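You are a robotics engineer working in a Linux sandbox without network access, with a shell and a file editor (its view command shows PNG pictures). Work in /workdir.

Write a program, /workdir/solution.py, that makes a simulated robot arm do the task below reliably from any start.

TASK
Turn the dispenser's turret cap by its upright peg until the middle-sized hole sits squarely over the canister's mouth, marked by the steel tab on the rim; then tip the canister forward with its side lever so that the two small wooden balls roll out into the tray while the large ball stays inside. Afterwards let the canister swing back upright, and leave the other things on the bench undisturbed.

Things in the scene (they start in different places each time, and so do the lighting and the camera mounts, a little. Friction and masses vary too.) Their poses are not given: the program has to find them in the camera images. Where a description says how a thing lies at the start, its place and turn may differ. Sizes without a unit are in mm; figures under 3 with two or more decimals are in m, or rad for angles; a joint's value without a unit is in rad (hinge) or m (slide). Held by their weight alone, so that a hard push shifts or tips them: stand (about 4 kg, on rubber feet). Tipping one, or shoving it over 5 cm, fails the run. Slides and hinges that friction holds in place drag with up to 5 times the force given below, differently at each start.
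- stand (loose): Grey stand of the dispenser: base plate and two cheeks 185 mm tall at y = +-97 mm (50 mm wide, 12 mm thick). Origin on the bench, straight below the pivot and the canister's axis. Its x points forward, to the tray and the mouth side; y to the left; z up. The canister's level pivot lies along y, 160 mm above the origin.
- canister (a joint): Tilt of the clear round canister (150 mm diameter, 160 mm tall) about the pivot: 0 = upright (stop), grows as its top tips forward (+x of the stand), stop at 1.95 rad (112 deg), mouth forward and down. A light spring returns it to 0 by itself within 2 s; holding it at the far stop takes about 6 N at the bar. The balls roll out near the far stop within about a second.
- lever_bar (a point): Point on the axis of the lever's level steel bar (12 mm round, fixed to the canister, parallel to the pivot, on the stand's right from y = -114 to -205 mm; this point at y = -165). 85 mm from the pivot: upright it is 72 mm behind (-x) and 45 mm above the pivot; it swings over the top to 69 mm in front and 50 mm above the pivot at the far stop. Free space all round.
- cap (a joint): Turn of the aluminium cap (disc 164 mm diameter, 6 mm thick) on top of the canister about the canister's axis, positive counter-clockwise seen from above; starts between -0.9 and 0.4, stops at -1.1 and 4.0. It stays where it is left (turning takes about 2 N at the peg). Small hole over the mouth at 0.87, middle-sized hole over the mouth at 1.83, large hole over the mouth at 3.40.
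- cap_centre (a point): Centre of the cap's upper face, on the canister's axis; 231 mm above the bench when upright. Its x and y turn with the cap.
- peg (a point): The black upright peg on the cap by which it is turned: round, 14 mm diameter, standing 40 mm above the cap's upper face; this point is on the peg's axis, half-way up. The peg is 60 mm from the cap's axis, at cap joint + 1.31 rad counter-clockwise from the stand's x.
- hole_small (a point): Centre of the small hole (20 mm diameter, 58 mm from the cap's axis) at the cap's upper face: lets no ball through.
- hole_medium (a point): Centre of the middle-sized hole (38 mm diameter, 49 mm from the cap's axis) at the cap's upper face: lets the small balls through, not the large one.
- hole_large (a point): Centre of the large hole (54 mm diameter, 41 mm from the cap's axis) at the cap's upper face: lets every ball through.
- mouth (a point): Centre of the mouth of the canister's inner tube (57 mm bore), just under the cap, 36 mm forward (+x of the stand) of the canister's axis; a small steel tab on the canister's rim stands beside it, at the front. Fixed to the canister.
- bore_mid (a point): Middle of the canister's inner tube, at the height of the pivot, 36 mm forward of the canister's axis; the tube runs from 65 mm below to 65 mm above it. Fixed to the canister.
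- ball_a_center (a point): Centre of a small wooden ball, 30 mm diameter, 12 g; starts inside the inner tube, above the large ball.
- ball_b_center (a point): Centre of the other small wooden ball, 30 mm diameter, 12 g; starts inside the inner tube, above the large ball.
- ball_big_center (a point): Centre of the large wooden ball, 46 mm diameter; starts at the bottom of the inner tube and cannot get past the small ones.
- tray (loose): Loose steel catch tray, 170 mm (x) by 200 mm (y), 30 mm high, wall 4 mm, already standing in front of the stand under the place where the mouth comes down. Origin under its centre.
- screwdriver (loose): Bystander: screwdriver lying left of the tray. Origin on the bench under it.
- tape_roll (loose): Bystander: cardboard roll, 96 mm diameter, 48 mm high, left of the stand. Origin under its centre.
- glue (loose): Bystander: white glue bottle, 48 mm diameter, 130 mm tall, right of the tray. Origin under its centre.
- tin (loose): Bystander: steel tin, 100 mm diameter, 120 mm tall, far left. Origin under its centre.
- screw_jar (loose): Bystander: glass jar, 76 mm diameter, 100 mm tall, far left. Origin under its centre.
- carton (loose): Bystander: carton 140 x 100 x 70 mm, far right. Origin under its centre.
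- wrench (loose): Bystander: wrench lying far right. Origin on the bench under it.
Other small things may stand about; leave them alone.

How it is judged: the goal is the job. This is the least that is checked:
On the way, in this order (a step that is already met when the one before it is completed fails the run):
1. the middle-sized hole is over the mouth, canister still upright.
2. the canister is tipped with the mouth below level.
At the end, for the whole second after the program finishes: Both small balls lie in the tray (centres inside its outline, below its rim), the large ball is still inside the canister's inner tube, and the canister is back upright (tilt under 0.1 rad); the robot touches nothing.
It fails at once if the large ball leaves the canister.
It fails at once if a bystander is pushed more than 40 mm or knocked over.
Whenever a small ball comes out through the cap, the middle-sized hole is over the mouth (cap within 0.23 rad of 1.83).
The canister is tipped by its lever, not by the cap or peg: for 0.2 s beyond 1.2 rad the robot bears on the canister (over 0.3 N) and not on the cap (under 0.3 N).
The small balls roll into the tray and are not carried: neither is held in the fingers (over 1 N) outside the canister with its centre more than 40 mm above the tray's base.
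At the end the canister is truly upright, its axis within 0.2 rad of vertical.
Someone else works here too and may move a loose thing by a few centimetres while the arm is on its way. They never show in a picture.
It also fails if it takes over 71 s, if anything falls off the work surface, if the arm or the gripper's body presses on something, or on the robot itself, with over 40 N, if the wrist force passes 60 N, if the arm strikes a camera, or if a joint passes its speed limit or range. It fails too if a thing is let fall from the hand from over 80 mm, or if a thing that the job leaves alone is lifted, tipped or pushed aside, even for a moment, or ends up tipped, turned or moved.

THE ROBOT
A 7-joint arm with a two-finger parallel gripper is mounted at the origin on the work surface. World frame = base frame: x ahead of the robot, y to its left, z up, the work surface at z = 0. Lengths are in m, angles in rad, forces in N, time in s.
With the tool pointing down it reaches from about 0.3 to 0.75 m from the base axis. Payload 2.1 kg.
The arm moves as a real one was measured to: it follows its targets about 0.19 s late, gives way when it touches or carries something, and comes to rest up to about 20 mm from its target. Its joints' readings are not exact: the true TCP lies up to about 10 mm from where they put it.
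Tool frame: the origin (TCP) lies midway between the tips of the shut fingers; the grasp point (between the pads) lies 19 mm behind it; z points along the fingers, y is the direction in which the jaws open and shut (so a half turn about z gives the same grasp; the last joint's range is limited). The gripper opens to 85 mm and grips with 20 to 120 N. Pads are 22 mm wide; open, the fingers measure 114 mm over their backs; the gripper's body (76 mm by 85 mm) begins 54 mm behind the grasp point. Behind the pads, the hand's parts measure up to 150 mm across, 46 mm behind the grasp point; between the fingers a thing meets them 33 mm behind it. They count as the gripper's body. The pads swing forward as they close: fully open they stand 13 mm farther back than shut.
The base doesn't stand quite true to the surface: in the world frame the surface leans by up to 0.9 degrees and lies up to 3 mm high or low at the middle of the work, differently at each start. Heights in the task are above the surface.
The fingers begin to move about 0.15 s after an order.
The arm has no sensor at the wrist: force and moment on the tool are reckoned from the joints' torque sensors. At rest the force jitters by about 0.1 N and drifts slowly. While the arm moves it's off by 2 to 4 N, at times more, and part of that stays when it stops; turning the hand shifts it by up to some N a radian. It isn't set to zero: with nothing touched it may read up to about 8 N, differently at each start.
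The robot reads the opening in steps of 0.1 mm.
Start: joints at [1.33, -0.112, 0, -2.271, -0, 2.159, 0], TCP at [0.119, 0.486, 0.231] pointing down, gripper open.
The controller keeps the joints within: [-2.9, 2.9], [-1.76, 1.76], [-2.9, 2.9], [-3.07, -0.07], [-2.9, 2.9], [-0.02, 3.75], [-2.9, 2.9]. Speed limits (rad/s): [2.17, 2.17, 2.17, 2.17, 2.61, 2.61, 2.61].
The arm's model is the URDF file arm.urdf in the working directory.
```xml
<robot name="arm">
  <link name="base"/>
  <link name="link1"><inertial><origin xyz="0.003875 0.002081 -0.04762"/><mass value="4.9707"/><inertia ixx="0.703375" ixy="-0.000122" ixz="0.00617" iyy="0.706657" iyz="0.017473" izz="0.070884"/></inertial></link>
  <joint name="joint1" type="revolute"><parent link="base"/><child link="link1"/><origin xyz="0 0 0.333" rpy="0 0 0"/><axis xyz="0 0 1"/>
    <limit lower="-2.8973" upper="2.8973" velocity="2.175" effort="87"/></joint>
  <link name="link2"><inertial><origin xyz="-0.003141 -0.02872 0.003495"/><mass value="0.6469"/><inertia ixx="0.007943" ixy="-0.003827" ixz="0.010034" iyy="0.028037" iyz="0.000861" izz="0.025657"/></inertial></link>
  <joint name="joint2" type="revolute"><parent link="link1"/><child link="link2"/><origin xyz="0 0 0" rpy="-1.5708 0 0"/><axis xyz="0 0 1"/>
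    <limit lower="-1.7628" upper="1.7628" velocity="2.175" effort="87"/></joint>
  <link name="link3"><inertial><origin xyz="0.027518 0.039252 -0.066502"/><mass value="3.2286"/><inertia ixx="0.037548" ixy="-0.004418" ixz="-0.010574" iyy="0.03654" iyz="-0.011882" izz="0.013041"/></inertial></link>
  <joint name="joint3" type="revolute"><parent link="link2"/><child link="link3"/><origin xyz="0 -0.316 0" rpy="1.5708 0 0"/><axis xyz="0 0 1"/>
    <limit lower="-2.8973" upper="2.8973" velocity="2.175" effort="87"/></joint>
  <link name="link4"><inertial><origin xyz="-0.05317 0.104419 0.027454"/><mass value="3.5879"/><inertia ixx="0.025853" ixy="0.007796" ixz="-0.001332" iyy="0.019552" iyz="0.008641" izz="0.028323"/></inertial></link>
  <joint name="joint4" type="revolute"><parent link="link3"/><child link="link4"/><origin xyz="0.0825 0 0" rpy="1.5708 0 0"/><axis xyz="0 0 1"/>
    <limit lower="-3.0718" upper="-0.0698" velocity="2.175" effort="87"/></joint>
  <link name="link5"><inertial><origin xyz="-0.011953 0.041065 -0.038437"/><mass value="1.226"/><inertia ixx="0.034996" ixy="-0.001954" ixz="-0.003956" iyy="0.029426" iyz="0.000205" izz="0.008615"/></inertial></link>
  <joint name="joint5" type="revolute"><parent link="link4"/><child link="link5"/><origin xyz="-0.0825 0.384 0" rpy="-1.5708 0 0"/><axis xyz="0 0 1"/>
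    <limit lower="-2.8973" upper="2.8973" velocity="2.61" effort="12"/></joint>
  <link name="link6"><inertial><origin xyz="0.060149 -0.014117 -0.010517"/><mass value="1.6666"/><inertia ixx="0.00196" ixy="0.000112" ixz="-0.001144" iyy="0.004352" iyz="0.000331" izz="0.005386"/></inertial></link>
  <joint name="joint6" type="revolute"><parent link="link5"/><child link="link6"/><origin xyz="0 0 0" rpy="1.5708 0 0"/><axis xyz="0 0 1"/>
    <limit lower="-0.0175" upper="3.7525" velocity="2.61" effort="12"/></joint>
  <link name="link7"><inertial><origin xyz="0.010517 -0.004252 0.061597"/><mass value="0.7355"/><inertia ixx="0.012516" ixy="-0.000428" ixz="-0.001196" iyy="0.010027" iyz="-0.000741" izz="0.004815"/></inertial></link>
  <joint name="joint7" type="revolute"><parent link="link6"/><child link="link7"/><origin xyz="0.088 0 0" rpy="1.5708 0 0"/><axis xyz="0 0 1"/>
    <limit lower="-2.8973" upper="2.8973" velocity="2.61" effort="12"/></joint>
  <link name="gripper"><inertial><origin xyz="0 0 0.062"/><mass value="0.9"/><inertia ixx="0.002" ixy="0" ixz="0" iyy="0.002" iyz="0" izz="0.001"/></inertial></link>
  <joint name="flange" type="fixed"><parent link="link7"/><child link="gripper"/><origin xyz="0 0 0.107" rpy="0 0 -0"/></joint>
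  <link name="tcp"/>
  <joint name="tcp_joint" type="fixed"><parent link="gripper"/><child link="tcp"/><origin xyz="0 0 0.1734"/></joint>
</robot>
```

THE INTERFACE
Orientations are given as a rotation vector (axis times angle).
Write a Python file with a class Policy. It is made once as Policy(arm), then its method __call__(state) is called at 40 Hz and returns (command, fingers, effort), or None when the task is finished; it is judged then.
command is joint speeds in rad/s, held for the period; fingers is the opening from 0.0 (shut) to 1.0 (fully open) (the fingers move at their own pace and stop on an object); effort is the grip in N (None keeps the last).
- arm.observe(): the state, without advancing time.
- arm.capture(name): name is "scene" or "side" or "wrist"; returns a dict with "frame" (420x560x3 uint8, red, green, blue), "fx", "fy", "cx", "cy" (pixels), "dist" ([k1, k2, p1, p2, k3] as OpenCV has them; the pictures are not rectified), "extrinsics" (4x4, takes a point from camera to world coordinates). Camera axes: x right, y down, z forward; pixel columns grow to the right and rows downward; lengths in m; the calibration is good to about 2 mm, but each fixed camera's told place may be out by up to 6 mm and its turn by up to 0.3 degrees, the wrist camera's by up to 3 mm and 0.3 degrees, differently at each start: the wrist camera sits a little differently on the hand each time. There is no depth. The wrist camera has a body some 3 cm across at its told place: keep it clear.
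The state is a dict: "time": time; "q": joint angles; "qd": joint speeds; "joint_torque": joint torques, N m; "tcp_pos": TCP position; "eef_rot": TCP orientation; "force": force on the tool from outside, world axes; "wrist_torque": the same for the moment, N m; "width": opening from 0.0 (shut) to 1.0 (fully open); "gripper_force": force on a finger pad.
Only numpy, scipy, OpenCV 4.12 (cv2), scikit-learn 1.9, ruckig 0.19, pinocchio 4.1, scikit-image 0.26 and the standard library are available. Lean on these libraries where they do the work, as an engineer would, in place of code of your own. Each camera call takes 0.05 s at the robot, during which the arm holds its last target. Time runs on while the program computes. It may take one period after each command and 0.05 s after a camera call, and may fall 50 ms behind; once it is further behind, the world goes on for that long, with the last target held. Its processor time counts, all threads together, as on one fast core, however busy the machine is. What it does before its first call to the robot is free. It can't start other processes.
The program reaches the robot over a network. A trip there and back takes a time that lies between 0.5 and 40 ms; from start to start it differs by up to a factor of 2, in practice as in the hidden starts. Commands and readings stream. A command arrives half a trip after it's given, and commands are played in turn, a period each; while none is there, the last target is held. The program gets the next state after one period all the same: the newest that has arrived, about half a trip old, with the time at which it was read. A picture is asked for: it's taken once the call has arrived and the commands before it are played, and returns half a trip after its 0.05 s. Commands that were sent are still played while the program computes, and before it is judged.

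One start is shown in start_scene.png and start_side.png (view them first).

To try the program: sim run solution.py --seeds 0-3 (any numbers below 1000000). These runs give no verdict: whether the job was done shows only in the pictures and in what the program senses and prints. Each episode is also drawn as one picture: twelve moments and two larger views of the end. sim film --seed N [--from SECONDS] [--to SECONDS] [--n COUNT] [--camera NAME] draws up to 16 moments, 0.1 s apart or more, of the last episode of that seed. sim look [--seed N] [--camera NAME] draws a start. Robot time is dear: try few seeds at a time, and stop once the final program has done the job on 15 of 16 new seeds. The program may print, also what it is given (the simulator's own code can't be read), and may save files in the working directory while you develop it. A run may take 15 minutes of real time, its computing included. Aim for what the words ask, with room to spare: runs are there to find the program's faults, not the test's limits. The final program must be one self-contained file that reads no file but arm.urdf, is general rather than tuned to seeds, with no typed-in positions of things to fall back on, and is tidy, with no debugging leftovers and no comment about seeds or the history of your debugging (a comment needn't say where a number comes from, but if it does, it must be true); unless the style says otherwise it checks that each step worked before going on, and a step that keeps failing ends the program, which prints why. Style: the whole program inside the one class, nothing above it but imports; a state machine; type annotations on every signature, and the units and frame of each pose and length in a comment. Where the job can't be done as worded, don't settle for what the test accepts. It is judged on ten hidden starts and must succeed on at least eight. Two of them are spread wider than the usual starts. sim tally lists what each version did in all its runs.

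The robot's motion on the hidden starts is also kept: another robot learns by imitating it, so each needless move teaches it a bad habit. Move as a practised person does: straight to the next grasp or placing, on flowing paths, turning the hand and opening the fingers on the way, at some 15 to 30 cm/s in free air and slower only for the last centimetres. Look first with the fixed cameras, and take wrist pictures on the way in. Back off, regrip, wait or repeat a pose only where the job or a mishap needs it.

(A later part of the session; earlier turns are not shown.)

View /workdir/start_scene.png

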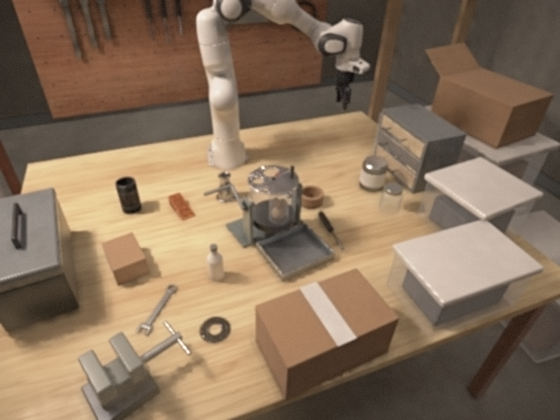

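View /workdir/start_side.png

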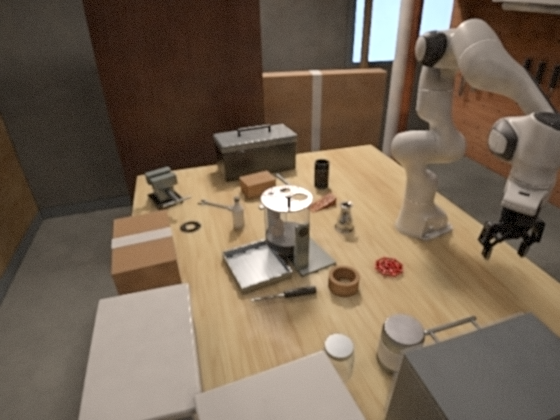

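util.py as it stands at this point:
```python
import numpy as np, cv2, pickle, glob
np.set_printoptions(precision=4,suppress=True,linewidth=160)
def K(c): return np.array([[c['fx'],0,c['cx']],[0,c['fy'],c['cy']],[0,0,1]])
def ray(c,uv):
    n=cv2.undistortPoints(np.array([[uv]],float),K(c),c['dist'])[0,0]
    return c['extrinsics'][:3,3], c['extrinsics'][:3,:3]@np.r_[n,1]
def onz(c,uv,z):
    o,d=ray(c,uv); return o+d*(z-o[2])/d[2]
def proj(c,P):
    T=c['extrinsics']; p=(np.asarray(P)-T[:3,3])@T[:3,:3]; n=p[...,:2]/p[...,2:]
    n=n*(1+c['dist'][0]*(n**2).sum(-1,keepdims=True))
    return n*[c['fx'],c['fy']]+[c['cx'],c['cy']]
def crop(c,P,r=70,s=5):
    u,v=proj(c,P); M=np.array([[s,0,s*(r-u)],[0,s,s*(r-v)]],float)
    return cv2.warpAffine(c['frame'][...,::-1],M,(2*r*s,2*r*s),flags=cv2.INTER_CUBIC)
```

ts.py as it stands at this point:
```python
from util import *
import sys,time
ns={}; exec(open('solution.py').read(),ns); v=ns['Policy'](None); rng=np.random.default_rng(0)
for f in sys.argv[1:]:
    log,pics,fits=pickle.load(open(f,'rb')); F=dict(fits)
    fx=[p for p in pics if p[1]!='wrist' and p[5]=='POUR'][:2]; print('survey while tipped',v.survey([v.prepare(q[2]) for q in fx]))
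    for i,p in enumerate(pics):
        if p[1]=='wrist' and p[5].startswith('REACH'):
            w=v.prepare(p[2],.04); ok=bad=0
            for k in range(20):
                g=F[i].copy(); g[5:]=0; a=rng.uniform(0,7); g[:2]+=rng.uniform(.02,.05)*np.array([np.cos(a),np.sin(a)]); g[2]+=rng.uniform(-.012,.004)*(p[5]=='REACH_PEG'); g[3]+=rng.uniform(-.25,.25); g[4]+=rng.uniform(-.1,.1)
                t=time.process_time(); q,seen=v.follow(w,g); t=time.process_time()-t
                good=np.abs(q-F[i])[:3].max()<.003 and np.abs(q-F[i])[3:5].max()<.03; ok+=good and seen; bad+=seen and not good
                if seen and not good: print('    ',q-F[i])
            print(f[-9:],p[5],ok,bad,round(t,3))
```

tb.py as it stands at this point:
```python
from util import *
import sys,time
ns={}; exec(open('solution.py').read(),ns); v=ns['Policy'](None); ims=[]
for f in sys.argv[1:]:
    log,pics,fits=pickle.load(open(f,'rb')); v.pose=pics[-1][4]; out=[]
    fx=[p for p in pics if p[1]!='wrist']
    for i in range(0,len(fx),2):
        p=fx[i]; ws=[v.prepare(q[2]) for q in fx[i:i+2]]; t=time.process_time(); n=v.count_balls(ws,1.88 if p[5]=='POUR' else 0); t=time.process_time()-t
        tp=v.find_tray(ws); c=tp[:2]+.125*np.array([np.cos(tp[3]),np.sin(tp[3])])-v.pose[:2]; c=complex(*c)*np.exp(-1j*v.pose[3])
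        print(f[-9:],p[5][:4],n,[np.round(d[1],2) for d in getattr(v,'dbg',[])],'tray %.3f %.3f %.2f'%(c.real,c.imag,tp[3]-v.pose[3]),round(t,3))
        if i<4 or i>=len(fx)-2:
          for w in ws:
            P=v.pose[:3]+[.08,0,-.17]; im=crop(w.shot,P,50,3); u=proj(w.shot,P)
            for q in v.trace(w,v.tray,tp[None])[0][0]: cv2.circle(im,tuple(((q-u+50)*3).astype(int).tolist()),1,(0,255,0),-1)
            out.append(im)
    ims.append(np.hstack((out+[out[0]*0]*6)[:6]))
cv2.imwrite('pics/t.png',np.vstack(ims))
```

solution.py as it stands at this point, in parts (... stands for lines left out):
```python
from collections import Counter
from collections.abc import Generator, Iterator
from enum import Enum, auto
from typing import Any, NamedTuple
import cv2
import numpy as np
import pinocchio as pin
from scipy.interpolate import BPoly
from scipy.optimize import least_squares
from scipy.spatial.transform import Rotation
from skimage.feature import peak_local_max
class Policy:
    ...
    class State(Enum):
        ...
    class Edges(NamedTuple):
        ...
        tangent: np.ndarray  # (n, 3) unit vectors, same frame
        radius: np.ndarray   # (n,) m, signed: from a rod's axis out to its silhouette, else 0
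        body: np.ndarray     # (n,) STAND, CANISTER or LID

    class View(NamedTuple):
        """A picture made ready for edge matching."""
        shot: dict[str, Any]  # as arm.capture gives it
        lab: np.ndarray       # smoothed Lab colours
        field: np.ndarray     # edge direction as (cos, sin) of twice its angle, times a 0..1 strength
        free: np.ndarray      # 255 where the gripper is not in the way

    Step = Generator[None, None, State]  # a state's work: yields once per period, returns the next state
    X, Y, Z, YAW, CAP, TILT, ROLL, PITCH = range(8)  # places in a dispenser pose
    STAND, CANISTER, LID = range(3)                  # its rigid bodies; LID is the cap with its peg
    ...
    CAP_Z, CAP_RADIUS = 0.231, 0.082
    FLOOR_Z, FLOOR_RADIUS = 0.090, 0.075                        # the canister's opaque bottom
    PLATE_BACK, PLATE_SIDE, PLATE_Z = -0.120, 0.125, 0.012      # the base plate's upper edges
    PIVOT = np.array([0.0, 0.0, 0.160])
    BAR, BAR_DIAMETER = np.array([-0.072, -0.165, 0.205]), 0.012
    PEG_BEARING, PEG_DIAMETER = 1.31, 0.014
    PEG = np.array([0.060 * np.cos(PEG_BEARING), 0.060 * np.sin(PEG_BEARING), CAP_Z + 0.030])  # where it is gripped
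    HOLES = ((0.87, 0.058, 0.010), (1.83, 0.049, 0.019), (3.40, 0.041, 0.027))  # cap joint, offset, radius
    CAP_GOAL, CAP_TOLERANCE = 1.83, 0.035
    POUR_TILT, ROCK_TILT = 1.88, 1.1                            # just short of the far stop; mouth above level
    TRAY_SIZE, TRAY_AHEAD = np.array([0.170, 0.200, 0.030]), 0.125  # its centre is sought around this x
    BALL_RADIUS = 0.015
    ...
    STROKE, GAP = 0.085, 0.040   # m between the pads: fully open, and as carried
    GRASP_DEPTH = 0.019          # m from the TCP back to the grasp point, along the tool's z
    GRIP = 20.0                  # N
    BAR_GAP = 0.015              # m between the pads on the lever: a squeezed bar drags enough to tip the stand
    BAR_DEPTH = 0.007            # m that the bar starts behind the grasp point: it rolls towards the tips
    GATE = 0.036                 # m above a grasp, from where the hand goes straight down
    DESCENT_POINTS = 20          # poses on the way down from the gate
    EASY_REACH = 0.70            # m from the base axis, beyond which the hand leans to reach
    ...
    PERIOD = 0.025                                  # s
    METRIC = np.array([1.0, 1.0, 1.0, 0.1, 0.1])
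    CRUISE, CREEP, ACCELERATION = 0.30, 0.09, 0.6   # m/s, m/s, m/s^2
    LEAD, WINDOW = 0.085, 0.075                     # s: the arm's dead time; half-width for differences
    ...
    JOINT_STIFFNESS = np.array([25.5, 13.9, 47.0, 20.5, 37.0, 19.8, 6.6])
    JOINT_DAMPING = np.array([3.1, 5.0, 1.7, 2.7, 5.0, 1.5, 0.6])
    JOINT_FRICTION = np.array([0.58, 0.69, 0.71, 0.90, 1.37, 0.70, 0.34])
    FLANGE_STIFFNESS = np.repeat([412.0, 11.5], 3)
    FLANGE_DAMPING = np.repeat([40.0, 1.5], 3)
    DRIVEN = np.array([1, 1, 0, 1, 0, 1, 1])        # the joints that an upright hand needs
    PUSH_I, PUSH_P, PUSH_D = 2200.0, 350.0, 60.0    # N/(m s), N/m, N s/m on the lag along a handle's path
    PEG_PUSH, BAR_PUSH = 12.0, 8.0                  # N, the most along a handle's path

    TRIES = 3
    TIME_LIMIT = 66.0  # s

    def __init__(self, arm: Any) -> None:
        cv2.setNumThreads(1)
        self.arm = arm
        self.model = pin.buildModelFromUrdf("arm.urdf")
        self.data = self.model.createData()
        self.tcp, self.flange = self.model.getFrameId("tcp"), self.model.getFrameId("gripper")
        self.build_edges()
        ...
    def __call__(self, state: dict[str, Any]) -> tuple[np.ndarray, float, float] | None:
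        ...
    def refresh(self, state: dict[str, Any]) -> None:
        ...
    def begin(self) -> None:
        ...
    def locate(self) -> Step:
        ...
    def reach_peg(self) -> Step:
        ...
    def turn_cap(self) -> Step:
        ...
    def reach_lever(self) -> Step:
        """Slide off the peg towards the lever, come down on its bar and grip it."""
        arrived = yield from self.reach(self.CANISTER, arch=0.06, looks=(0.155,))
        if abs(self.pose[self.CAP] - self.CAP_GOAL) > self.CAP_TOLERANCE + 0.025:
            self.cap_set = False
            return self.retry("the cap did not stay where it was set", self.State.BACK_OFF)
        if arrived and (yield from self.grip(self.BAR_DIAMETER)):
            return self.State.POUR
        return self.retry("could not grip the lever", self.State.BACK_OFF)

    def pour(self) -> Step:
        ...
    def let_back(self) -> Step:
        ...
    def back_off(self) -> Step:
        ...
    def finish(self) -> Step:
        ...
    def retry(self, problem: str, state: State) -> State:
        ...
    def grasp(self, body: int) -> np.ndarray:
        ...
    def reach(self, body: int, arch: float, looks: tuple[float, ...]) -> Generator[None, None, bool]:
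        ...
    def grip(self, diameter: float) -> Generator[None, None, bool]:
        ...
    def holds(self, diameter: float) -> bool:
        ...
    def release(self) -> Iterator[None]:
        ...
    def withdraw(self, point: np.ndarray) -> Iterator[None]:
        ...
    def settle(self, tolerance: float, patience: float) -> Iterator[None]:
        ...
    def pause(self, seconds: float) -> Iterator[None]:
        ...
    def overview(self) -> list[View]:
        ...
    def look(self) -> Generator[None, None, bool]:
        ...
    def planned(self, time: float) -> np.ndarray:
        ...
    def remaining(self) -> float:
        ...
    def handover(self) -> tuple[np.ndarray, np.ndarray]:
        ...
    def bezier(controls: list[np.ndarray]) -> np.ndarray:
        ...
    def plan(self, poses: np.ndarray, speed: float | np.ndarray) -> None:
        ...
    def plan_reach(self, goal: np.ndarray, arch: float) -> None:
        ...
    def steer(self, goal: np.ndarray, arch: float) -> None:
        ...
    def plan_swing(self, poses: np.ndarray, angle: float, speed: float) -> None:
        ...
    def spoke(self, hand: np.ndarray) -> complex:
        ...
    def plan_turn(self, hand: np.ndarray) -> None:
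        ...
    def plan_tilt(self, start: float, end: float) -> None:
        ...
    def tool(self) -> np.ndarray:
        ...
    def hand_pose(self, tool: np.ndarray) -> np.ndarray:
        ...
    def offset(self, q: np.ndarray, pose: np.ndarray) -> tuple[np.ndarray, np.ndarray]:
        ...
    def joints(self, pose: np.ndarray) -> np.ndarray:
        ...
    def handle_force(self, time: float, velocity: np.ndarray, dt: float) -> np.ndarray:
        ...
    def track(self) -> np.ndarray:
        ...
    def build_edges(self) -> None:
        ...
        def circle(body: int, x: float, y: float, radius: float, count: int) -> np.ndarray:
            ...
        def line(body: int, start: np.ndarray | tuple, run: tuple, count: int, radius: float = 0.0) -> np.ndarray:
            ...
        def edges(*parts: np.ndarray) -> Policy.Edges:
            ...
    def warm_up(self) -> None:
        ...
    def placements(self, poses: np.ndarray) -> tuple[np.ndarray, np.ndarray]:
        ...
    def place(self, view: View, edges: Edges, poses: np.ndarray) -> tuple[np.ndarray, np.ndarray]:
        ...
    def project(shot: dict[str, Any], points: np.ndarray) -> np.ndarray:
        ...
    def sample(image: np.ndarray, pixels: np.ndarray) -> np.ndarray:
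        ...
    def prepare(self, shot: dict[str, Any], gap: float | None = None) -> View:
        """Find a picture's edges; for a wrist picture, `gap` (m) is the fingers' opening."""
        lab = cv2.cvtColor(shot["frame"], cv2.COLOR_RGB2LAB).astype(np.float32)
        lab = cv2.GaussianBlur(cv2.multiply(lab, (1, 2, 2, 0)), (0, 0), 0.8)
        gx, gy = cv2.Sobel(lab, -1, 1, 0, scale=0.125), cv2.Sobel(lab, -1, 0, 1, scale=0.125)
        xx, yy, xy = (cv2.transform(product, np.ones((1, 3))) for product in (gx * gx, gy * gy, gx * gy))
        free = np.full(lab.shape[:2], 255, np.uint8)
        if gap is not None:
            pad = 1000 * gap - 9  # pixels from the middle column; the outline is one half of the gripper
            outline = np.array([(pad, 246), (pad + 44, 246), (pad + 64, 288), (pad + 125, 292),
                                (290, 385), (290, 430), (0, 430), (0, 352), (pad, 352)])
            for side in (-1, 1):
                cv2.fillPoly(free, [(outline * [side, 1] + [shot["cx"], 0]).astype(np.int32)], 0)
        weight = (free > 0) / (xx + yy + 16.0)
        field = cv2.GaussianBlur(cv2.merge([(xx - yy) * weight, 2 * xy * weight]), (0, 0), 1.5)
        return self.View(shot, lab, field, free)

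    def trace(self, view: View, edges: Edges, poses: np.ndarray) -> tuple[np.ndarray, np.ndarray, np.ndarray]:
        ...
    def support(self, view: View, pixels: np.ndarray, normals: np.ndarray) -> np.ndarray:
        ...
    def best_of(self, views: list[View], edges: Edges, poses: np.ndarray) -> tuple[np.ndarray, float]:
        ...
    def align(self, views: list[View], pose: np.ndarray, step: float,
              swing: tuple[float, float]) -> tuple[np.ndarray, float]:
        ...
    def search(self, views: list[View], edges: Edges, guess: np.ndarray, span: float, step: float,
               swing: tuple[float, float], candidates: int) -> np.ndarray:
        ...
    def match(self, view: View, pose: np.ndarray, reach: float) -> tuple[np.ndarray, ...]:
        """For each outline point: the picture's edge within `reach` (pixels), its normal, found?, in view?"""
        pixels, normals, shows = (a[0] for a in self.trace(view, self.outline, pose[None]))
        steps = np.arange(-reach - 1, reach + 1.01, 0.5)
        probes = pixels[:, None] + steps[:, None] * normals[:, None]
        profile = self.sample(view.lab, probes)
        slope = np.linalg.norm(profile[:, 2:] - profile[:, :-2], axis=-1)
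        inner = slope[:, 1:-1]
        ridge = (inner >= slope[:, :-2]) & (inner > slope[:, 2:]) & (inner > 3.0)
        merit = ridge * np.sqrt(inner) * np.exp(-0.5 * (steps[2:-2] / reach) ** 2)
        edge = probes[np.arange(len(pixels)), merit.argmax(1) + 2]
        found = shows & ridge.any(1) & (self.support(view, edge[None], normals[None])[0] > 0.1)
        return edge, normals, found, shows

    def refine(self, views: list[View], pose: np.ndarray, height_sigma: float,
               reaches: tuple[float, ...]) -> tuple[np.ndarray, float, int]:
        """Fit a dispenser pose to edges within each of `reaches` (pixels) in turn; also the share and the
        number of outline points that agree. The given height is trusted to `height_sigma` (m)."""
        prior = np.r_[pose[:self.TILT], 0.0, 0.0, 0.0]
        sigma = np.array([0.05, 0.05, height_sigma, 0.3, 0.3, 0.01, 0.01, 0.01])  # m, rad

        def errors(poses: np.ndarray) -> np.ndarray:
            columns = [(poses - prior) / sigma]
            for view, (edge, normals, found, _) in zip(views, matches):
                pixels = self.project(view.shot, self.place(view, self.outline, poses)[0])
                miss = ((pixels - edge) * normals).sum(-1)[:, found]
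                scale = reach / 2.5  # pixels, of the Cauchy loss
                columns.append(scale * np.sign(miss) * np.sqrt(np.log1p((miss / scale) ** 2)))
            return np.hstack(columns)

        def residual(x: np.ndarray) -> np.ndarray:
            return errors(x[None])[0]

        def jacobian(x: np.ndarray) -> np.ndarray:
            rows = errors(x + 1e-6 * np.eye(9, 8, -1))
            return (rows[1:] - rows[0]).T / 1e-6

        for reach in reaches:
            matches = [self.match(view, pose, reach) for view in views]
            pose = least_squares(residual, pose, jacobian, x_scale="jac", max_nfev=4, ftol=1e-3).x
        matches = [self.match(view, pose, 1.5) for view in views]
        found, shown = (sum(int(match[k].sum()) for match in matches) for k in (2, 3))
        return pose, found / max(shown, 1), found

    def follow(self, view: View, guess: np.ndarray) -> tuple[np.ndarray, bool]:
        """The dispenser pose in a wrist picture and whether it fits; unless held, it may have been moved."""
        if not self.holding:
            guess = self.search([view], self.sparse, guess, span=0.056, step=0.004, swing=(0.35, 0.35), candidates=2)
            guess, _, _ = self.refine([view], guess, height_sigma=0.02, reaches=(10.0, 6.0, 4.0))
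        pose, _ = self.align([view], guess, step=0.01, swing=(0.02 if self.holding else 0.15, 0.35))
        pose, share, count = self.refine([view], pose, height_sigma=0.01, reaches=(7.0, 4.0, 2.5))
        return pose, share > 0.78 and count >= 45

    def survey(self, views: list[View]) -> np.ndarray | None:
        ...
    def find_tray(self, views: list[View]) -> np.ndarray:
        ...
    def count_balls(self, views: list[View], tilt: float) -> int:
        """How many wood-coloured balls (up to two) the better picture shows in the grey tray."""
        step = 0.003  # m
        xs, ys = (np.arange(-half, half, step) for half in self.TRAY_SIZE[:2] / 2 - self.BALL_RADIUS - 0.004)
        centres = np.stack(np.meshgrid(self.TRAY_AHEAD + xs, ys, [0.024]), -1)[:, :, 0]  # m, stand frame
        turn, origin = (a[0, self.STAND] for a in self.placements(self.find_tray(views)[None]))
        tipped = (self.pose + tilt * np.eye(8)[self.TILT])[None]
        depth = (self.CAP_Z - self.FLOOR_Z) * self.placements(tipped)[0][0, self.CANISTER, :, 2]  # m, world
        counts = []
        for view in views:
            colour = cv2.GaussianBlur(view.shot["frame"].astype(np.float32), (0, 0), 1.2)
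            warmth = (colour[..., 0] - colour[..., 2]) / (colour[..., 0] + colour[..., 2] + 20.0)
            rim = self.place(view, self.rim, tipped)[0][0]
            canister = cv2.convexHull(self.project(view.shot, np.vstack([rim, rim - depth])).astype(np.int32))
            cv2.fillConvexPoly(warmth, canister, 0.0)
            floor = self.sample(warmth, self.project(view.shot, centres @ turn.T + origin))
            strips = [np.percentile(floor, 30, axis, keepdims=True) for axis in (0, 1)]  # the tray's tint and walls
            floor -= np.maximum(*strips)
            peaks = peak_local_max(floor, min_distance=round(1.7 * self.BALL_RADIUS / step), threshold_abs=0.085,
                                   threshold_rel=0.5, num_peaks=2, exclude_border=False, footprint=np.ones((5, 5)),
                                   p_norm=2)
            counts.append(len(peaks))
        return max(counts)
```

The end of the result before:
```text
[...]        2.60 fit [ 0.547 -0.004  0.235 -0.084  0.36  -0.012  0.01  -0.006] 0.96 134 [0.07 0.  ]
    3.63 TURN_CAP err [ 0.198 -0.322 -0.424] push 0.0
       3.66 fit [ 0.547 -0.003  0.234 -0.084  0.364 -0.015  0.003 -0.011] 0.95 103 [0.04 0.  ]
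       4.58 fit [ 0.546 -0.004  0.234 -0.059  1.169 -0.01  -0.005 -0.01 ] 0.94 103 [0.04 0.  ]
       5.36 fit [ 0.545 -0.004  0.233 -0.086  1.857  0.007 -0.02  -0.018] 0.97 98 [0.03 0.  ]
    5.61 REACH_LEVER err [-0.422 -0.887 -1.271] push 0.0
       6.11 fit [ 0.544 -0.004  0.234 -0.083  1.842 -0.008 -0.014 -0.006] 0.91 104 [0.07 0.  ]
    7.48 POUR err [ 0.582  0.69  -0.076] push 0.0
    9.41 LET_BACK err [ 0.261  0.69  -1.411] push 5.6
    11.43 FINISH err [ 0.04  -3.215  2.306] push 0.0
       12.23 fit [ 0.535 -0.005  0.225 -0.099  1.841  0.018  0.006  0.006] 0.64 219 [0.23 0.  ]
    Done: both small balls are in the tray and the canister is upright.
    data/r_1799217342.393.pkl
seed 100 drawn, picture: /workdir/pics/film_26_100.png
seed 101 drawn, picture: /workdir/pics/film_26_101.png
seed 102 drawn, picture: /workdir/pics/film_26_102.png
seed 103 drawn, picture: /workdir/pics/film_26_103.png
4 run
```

```bash
cd /workdir; cat > ov.py <<'E'
from util import *
import sys
np.set_printoptions(precision=3)
ns={}; exec(open('solution.py').read(),ns); v=ns['Policy'](None)
def draw(view,pose):
    im=cv2.resize(view.shot['frame'][...,::-1],None,fx=1.6,fy=1.6,interpolation=cv2.INTER_CUBIC)
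    f,n,g,s=v.match(view,pose,1.5); px=v.trace(view,v.outline,pose[None])[0][0]
    for p,a,b in zip(px,g,s):
        if b: cv2.circle(im,tuple(np.round(p*1.6+.3).astype(int).tolist()),2,(0,255,0) if a else (0,0,255),-1)
    return im
ims=[]
for f,sel in (('data/r_1799217353.398.pkl',(1,2,3,6)),('data/r_1799217344.714.pkl',(1,4))):
    log,pics,fits=pickle.load(open(f,'rb')); F=dict(fits); k=0
    for i,p in enumerate(pics):
        if p[1]=='wrist' and i in F:
            w=v.prepare(p[2],p[3]['width']*.085); q=F[i]
            for _ in range(4): q,sh,n=v.refine([w],q,.01,(4,2.5,2.5))
            print(p[5],F[i],q,round(sh,2),n)
            if k in sel: ims.append(draw(w,F[i]))
            k+=1
cv2.imwrite('pics/t.png',np.vstack([np.hstack(ims[i:i+2]) for i in (0,2,4)]))
E
python ov.py
```

View /workdir/pics/t.png

```text
REACH_PEG [ 0.599  0.077  0.241 -0.162 -0.403 -0.001 -0.001  0.002] [ 0.599  0.077  0.24  -0.162 -0.403 -0.    -0.001  0.003] 0.95 92
REACH_PEG [ 0.6    0.073  0.233 -0.163 -0.415  0.001  0.01  -0.002] [ 0.6    0.073  0.233 -0.164 -0.422  0.005  0.011 -0.002] 0.92 145
TURN_CAP [ 0.597  0.075  0.234 -0.15  -0.429  0.003 -0.01   0.002] [ 0.597  0.076  0.233 -0.149 -0.404 -0.002 -0.011  0.   ] 0.97 93
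TURN_CAP [ 0.598  0.079  0.236 -0.13   1.288 -0.014 -0.005  0.01 ] [ 0.598  0.079  0.236 -0.13   1.285 -0.013 -0.005  0.01 ] 0.95 104
TURN_CAP [ 0.597  0.08   0.236 -0.149  1.883 -0.004 -0.014  0.007] [ 0.597  0.08   0.236 -0.149  1.882 -0.003 -0.014  0.007] 0.93 99
TURN_CAP [ 0.597  0.081  0.236 -0.146  1.818 -0.006 -0.013  0.002] [ 0.597  0.081  0.236 -0.143  1.816 -0.005 -0.013  0.001] 0.97 103
REACH_LEVER [ 0.595  0.077  0.236 -0.144  1.836 -0.008 -0.01  -0.002] [ 0.596  0.077  0.237 -0.144  1.827 -0.01  -0.007  0.001] 0.76 80
REACH_LEVER [ 0.595  0.073  0.233 -0.145  1.779 -0.004 -0.021  0.007] [ 0.595  0.073  0.234 -0.144  1.776 -0.004 -0.018  0.01 ] 0.84 95
REACH_PEG [ 0.497  0.059  0.232  0.332 -0.451 -0.004  0.015 -0.017] [ 0.498  0.058  0.232  0.315 -0.434 -0.003  0.012 -0.024] 0.99 119
REACH_PEG [ 0.496  0.058  0.231  0.286 -0.405 -0.004  0.011 -0.007] [ 0.496  0.058  0.231  0.287 -0.407 -0.004  0.011 -0.007] 0.94 147
TURN_CAP [ 0.495  0.06   0.232  0.299 -0.417 -0.012  0.014 -0.013] [ 0.495  0.059  0.232  0.302 -0.418 -0.012  0.015 -0.013] 0.97 91
TURN_CAP [ 0.495  0.059  0.232  0.329  1.196 -0.004  0.009 -0.007] [ 0.496  0.059  0.232  0.32   1.205 -0.007  0.005 -0.004] 0.97 107
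TURN_CAP [ 0.496  0.059  0.231  0.345  1.806 -0.006  0.    -0.001] [ 0.495  0.058  0.231  0.347  1.805 -0.004  0.    -0.002] 0.97 104
REACH_LEVER [ 0.494  0.058  0.231  0.316  1.835 -0.003 -0.011 -0.016] [ 0.494  0.057  0.231  0.316  1.834 -0.002 -0.011 -0.017] 0.92 111
```

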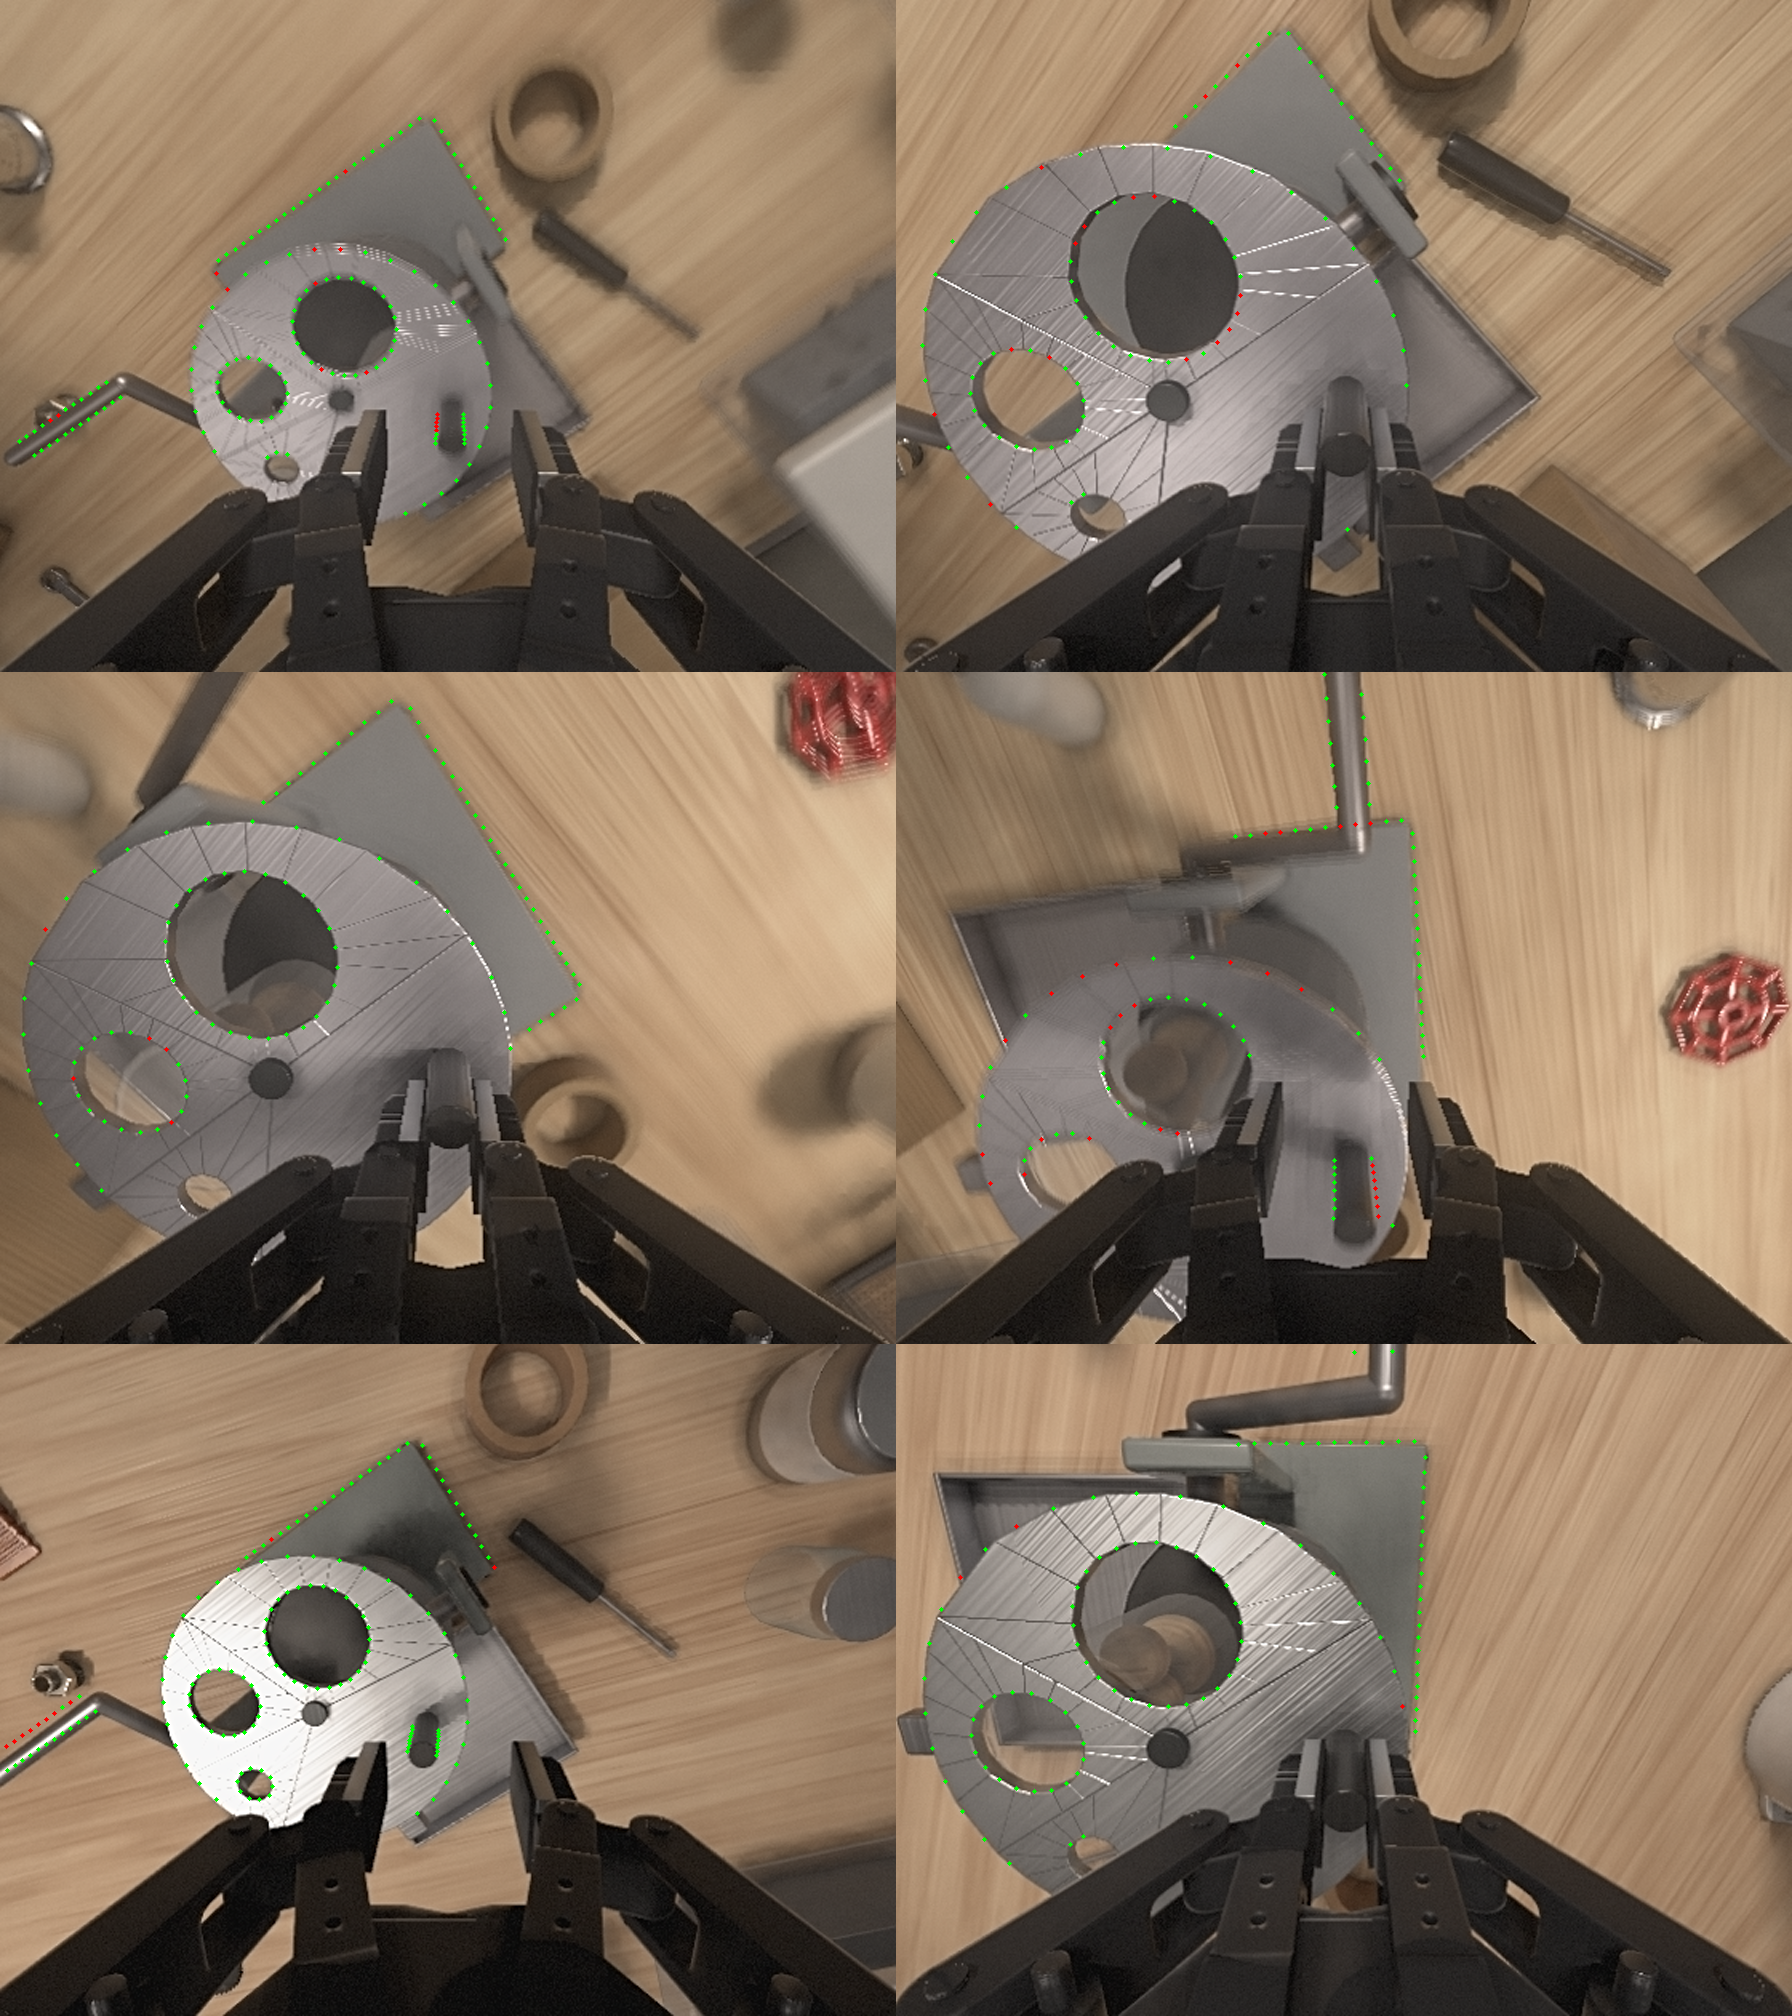

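```bash
cd /workdir; cp solution.py old.py; python - <<'E'
s=open('solution.py').read()
def rep(a,b):
    global s
    assert s.count(a)==1,a
    s=s.replace(a,b)
rep("""        lab = cv2.cvtColor(shot["frame"], cv2.COLOR_RGB2LAB).astype(np.float32)
        lab = cv2.GaussianBlur(cv2.multiply(lab, (1, 2, 2, 0)), (0, 0), 0.8)
        gx, gy = cv2.Sobel(lab, -1, 1, 0, scale=0.125), cv2.Sobel(lab, -1, 0, 1, scale=0.125)
        xx, yy, xy = (cv2.transform(product, np.ones((1, 3))) for product in (gx * gx, gy * gy, gx * gy))
        free = np.full(lab.shape[:2], 255, np.uint8)
""","""        red, green, blue = cv2.split(cv2.GaussianBlur(shot["frame"].astype(np.float32), (0, 0), 0.8))
        tone = cv2.merge([green, self.WARMTH_SCALE * (red - blue) / (red + blue + 20.0)])
        gx, gy = cv2.Sobel(tone, -1, 1, 0, scale=0.125), cv2.Sobel(tone, -1, 0, 1, scale=0.125)
        xx, yy, xy = (product[..., 0] + product[..., 1] for product in (gx * gx, gy * gy, gx * gy))
        free = np.full(green.shape, 255, np.uint8)
""")
rep("self.View(shot, lab, field, free)","self.View(shot, tone, field, free)")
rep("        lab: np.ndarray       # smoothed Lab colours","        tone: np.ndarray      # brightness and warmth; warmth tells wood from metal, in shade or light")
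rep("""        profile = self.sample(view.lab, probes)
""","""        profile = self.sample(view.tone, probes)
        profile[-len(self.frame.point):, :, 0] *= self.SHADE  # shadows and glints run beside the plate and the bar
""")
rep("    TRIES = 3\n","    WARMTH_SCALE = 300.0  # grey levels per unit of (red - blue) / (red + blue)\n    SHADE = 0.2\n    TRIES = 3\n")
rep("""            colour = cv2.GaussianBlur(view.shot["frame"].astype(np.float32), (0, 0), 1.2)
            warmth = (colour[..., 0] - colour[..., 2]) / (colour[..., 0] + colour[..., 2] + 20.0)
""","""            warmth = cv2.GaussianBlur(view.tone[..., 1] / self.WARMTH_SCALE, (0, 0), 0.9)
""")
rep("0.3, 0.3, 0.01, 0.01, 0.01])","0.3, 0.3, 0.005, 0.01, 0.01])")
open('solution.py','w').write(s)
E
cat > ev.py <<'E'
from util import *
import sys
from multiprocessing import Pool
np.set_printoptions(precision=3)
def one(a):
    src,kw,f=a
    ns={}; exec(open(src).read(),ns); P=ns['Policy']; P.warm_up=lambda s:0
    for k,x in kw.items(): setattr(P,k,x)
    v=P(None); rng=np.random.default_rng(0)
    log,pics,fits=pickle.load(open(f,'rb')); F=dict(fits); R=[]
    for i,p in enumerate(pics):
        if p[1]=='wrist' and i in F:
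            w=v.prepare(p[2],p[3]['width']*.085); v.holding=p[5]=='TURN_CAP'
            for k in range(3):
                g=F[i].copy(); g[5:]=0; g[:5]+=rng.normal(size=5)*([.001,.001,.001,.012,.03] if v.holding else [.015,.015,.004,.05,.05])
                q,seen=v.follow(w,g); sh=v.refine([w],q,.01,(2.5,))[1]; R.append(np.r_[q,seen,sh,['REACH_PEG','TURN_CAP','REACH_LEVER'].index(p[5])])
    R=np.array(R); R[:,3]-=np.median(R[:,3]); return R
def ev(src,**kw):
    with Pool(4) as p: R=np.vstack(p.map(one,[(src,kw,f) for f in sorted(glob.glob('data/r_*'))]))
    print(src,kw)
    for k in range(3):
        r=R[R[:,-1]==k]; s=r[r[:,8]>0]; print('   ',k,'yaw rms %.4f max %.3f  seen %.2f share mean %.2f p5 %.2f'%(np.sqrt(np.mean(s[:,3]**2)),abs(s[:,3]).max(),r[:,8].mean(),r[:,9].mean(),np.percentile(r[:,9],5)))
if __name__=='__main__':
    ev('old.py')
    for sh in (1,.3,.1): ev('solution.py',SHADE=sh)
E
OMP_NUM_THREADS=1 python ev.py
```

```text
old.py {}
    0 yaw rms 0.0075 max 0.030  seen 1.00 share mean 0.96 p5 0.92
    1 yaw rms 0.0112 max 0.040  seen 1.00 share mean 0.96 p5 0.92
    2 yaw rms 0.0043 max 0.019  seen 0.92 share mean 0.91 p5 0.76
solution.py {'SHADE': 1}
    0 yaw rms 0.0067 max 0.027  seen 1.00 share mean 0.98 p5 0.94
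    1 yaw rms 0.0088 max 0.030  seen 1.00 share mean 0.97 p5 0.93
    2 yaw rms 0.0024 max 0.007  seen 0.92 share mean 0.92 p5 0.76
solution.py {'SHADE': 0.3}
    0 yaw rms 0.0073 max 0.026  seen 1.00 share mean 0.97 p5 0.92
    1 yaw rms 0.0053 max 0.018  seen 1.00 share mean 0.97 p5 0.93
    2 yaw rms 0.0027 max 0.008  seen 0.89 share mean 0.92 p5 0.75
solution.py {'SHADE': 0.1}
    0 yaw rms 0.0094 max 0.027  seen 1.00 share mean 0.97 p5 0.92
    1 yaw rms 0.0052 max 0.016  seen 1.00 share mean 0.97 p5 0.92
    2 yaw rms 0.0041 max 0.007  seen 0.89 share mean 0.90 p5 0.75
```

```bash
cd /workdir; python - <<'E'
s=open('solution.py').read()
def rep(a,b):
    global s
    assert s.count(a)==1,a
    s=s.replace(a,b)
rep("    WARMTH_SCALE = 300.0  # grey levels per unit of (red - blue) / (red + blue)\n    SHADE = 0.2\n","    WARMTH_SCALE = 300.0  # grey levels per unit of (red - blue) / (red + blue)\n")
rep("*= self.SHADE  #","*= 0.3  #")
rep("    TRIES = 3\n    TIME_LIMIT = 66.0  # s\n","    TRIES = 3             # at each step\n    TIME_LIMIT = 66.0     # s\n")
rep("looks=(0.155,)","looks=(0.172,)")
rep("share > 0.78","share > 0.7")
open('solution.py','w').write(s)
E
python tb.py $(ls data/r_* | tail -9) | cut -c1-16 | tr '\n' ';'; echo; OMP_NUM_THREADS=1 python ts.py $(ls data/r_* | tail -8) | grep -v survey
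python - <<'E'
from util import *
ns={}; exec(open('solution.py').read(),ns); v=ns['Policy'](None)
for f in sorted(glob.glob('data/p0*')):
    d=pickle.load(open(f,'rb')); ws=[v.prepare(d[c]) for c in ('scene','side')]; v.pose=v.survey(ws); print(v.pose[:6],v.refine(ws,v.pose,.005,(2.5,))[1],v.count_balls(ws,0))
for f in sorted(glob.glob('data/r_*'))[-9:]:
    log,pics,fits=pickle.load(open(f,'rb')); o=[]
    for st in ('locate','POUR','FINISH'):
        ws=[v.prepare(p[2]) for p in pics if p[1]!='wrist' and p[5]==st][:2]
        p=v.search(ws,v.rim,np.array([.53,0,.231,0,0,0,0,0]),.27,.006,(1.2,np.pi),4); o.append(v.refine(ws,p,.005,(4.,3.,2.5))[1])
    print(np.round(o,2))
E
```

```text
1.167.pkl loca 0;1.167.pkl POUR 2;1.167.pkl POUR 2;1.167.pkl POUR 2;1.167.pkl POUR 2;1.167.pkl POUR 2;1.167.pkl POUR 2;1.167.pkl POUR 2;1.167.pkl POUR 2;1.167.pkl FINI 2;0.969.pkl loca 0;0.969.pkl POUR 2;0.969.pkl FINI 2;2.673.pkl loca 0;2.673.pkl POUR 2;2.673.pkl FINI 2;3.604.pkl loca 0;3.604.pkl POUR 2;3.604.pkl FINI 2;5.681.pkl loca 0;5.681.pkl POUR 2;5.681.pkl FINI 2;2.393.pkl loca 0;2.393.pkl POUR 2;2.393.pkl FINI 2;4.709.pkl loca 0;4.709.pkl POUR 2;4.709.pkl FINI 2;4.714.pkl loca 0;4.714.pkl POUR 2;4.714.pkl FINI 2;3.398.pkl loca 0;3.398.pkl LOCA 0;3.398.pkl POUR 2;3.398.pkl FINI 2;
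0.969.pkl REACH_PEG 20 0 0.08
0.969.pkl REACH_PEG 20 0 0.046
0.969.pkl REACH_LEVER 20 0 0.045
2.673.pkl REACH_PEG 20 0 0.051
2.673.pkl REACH_PEG 20 0 0.082
2.673.pkl REACH_LEVER 20 0 0.069
     [ 0.0015  0.0005 -0.0045 -0.0062  0.0676  0.0128 -0.0053 -0.0152]
3.604.pkl REACH_PEG 17 1 0.05
     [ 0.0017  0.0143 -0.0055 -0.0014  0.3879  0.0118 -0.0569 -0.0078]
3.604.pkl REACH_PEG 18 1 0.059
3.604.pkl REACH_LEVER 19 0 0.055
5.681.pkl REACH_PEG 20 0 0.053
5.681.pkl REACH_PEG 16 0 0.05
5.681.pkl REACH_LEVER 20 0 0.048
     [ 0.001  -0.0012 -0.003  -0.0154  0.0235  0.0101 -0.0047 -0.0211]
2.393.pkl REACH_PEG 19 1 0.049
2.393.pkl REACH_PEG 20 0 0.051
2.393.pkl REACH_LEVER 20 0 0.052
     [ 0.0003 -0.0003 -0.0002 -0.0245  0.03    0.0022 -0.0015 -0.024 ]
     [ 0.0003 -0.0004 -0.0004 -0.0243  0.0316  0.0024 -0.0012 -0.0238]
     [ 0.0003 -0.0004 -0.0004 -0.0234  0.0307  0.0023 -0.0009 -0.0242]
     [ 0.0004 -0.0005 -0.0006 -0.0234  0.0305  0.0025 -0.0006 -0.0235]
4.709.pkl REACH_PEG 16 4 0.046
4.709.pkl REACH_PEG 18 0 0.046
4.709.pkl REACH_LEVER 20 0 0.05
4.714.pkl REACH_PEG 20 0 0.049
4.714.pkl REACH_PEG 20 0 0.055
4.714.pkl REACH_LEVER 20 0 0.049
     [ 0.0025 -0.0048 -0.0069 -0.0066 -0.0003  0.0016  0.0055 -0.0066]
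     [ 0.0026 -0.0049 -0.0072 -0.0055 -0.0004  0.0016  0.0059 -0.0059]
     [ 0.0024 -0.0046 -0.0066 -0.0065 -0.0028  0.0018  0.0049 -0.0066]
     [ 0.0024 -0.0048 -0.0069 -0.0051 -0.0005  0.0017  0.0061 -0.0065]
     [ 0.0024 -0.0047 -0.0071 -0.0051 -0.0025  0.0013  0.0053 -0.0073]
     [ 0.0024 -0.0047 -0.0071 -0.0051 -0.0045  0.0014  0.0055 -0.0069]
     [ 0.0024 -0.0046 -0.007  -0.0055  0.0004  0.0013  0.0044 -0.0073]
     [ 0.0025 -0.0049 -0.0073 -0.0058 -0.0018  0.0016  0.0054 -0.0064]
     [ 0.0021 -0.0039 -0.0071 -0.0052  0.003   0.0015  0.0019 -0.0083]
     [ 0.0022 -0.0045 -0.0068 -0.0036 -0.0019  0.0016  0.0049 -0.0074]
     [ 0.0024 -0.0048 -0.0074 -0.0049 -0.001   0.0013  0.0046 -0.0071]
     [ 0.0025 -0.0047 -0.0073 -0.0057 -0.0007  0.0014  0.0043 -0.0067]
     [ 0.0024 -0.0049 -0.0071 -0.0057 -0.0008  0.0014  0.0052 -0.0072]
     [ 0.0023 -0.0045 -0.0067 -0.0057 -0.0008  0.0013  0.0049 -0.0078]
     [ 0.0025 -0.0047 -0.0074 -0.0058  0.0001  0.0015  0.0048 -0.0064]
     [ 0.0023 -0.0047 -0.0068 -0.0053  0.0026  0.0014  0.0048 -0.0078]
     [ 0.0024 -0.0046 -0.007  -0.0057 -0.0012  0.0015  0.0056 -0.0068]
     [ 0.0024 -0.0046 -0.0071 -0.0047 -0.0006  0.0015  0.005  -0.0069]
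     [ 0.0025 -0.0047 -0.0073 -0.0059 -0.0007  0.0015  0.005  -0.0065]
     [ 0.0024 -0.0046 -0.0069 -0.006  -0.0012  0.0015  0.0044 -0.0074]
3.398.pkl REACH_PEG 0 20 0.05
3.398.pkl REACH_PEG 19 0 0.046
     [ 0.0011  0.0021  0.0001 -0.0013 -0.044   0.0069 -0.0013 -0.0079]
     [ 0.0008  0.0014  0.0001 -0.0009 -0.0336  0.0069  0.0028 -0.0091]
     [ 0.001   0.0021  0.0001 -0.0074 -0.0377  0.0082  0.0005 -0.009 ]
     [ 0.0008  0.0018  0.0002 -0.0064 -0.0318  0.0075 -0.0012 -0.0096]
     [ 0.0008  0.0021  0.0001 -0.0031 -0.0325  0.0061 -0.0011 -0.0087]
3.398.pkl REACH_LEVER 15 5 0.06
     [ 0.0008  0.0032  0.0007 -0.002   0.0022  0.004  -0.0027 -0.0158]
3.398.pkl REACH_LEVER 19 1 0.066
[ 0.5665  0.0475  0.2339  0.3123  0.3427 -0.0017] 0.7592592592592593 0
[ 0.5202 -0.0499  0.2275 -0.0451  0.3847  0.0015] 0.8076923076923077 0
[ 0.5101  0.0229  0.2283 -0.1636  0.1221 -0.0009] 0.8152492668621701 0
[ 0.5017  0.0045  0.2315 -0.1769  0.2461  0.0054] 0.7941176470588235 0
[ 0.5563  0.1209  0.234   0.2542 -0.7642 -0.0014] 0.7261538461538461 0
[ 0.5009  0.0613  0.2265  0.3367  0.0987 -0.0003] 0.6873065015479877 0
[ 0.5863  0.0439  0.2345 -0.3992  0.0539  0.0011] 0.7959183673469388 0
[ 0.5797  0.0573  0.2323  0.0997 -0.2241  0.0013] 0.6484848484848484 0
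[ 0.6053 -0.0103  0.2312 -0.3733 -0.3752  0.0041] 0.8081395348837209 0
[ 0.5908  0.0283  0.2282 -0.0079 -0.0007  0.0027] 0.7235294117647059 0
[ 0.5429  0.1838  0.2295 -0.0225  0.1041  0.0021] 0.8273809523809523 0
[ 0.543   0.072   0.2307 -0.1858 -0.1133  0.0002] 0.8304093567251462 0
[0.75 0.36 0.74]
[0.8  0.45 0.8 ]
[0.72 0.33 0.71]
[0.81 0.38 0.79]
[0.71 0.4  0.67]
[0.73 0.35 0.64]
[0.85 0.36 0.9 ]
[0.85 0.33 0.82]
[0.83 0.34 0.8 ]
```

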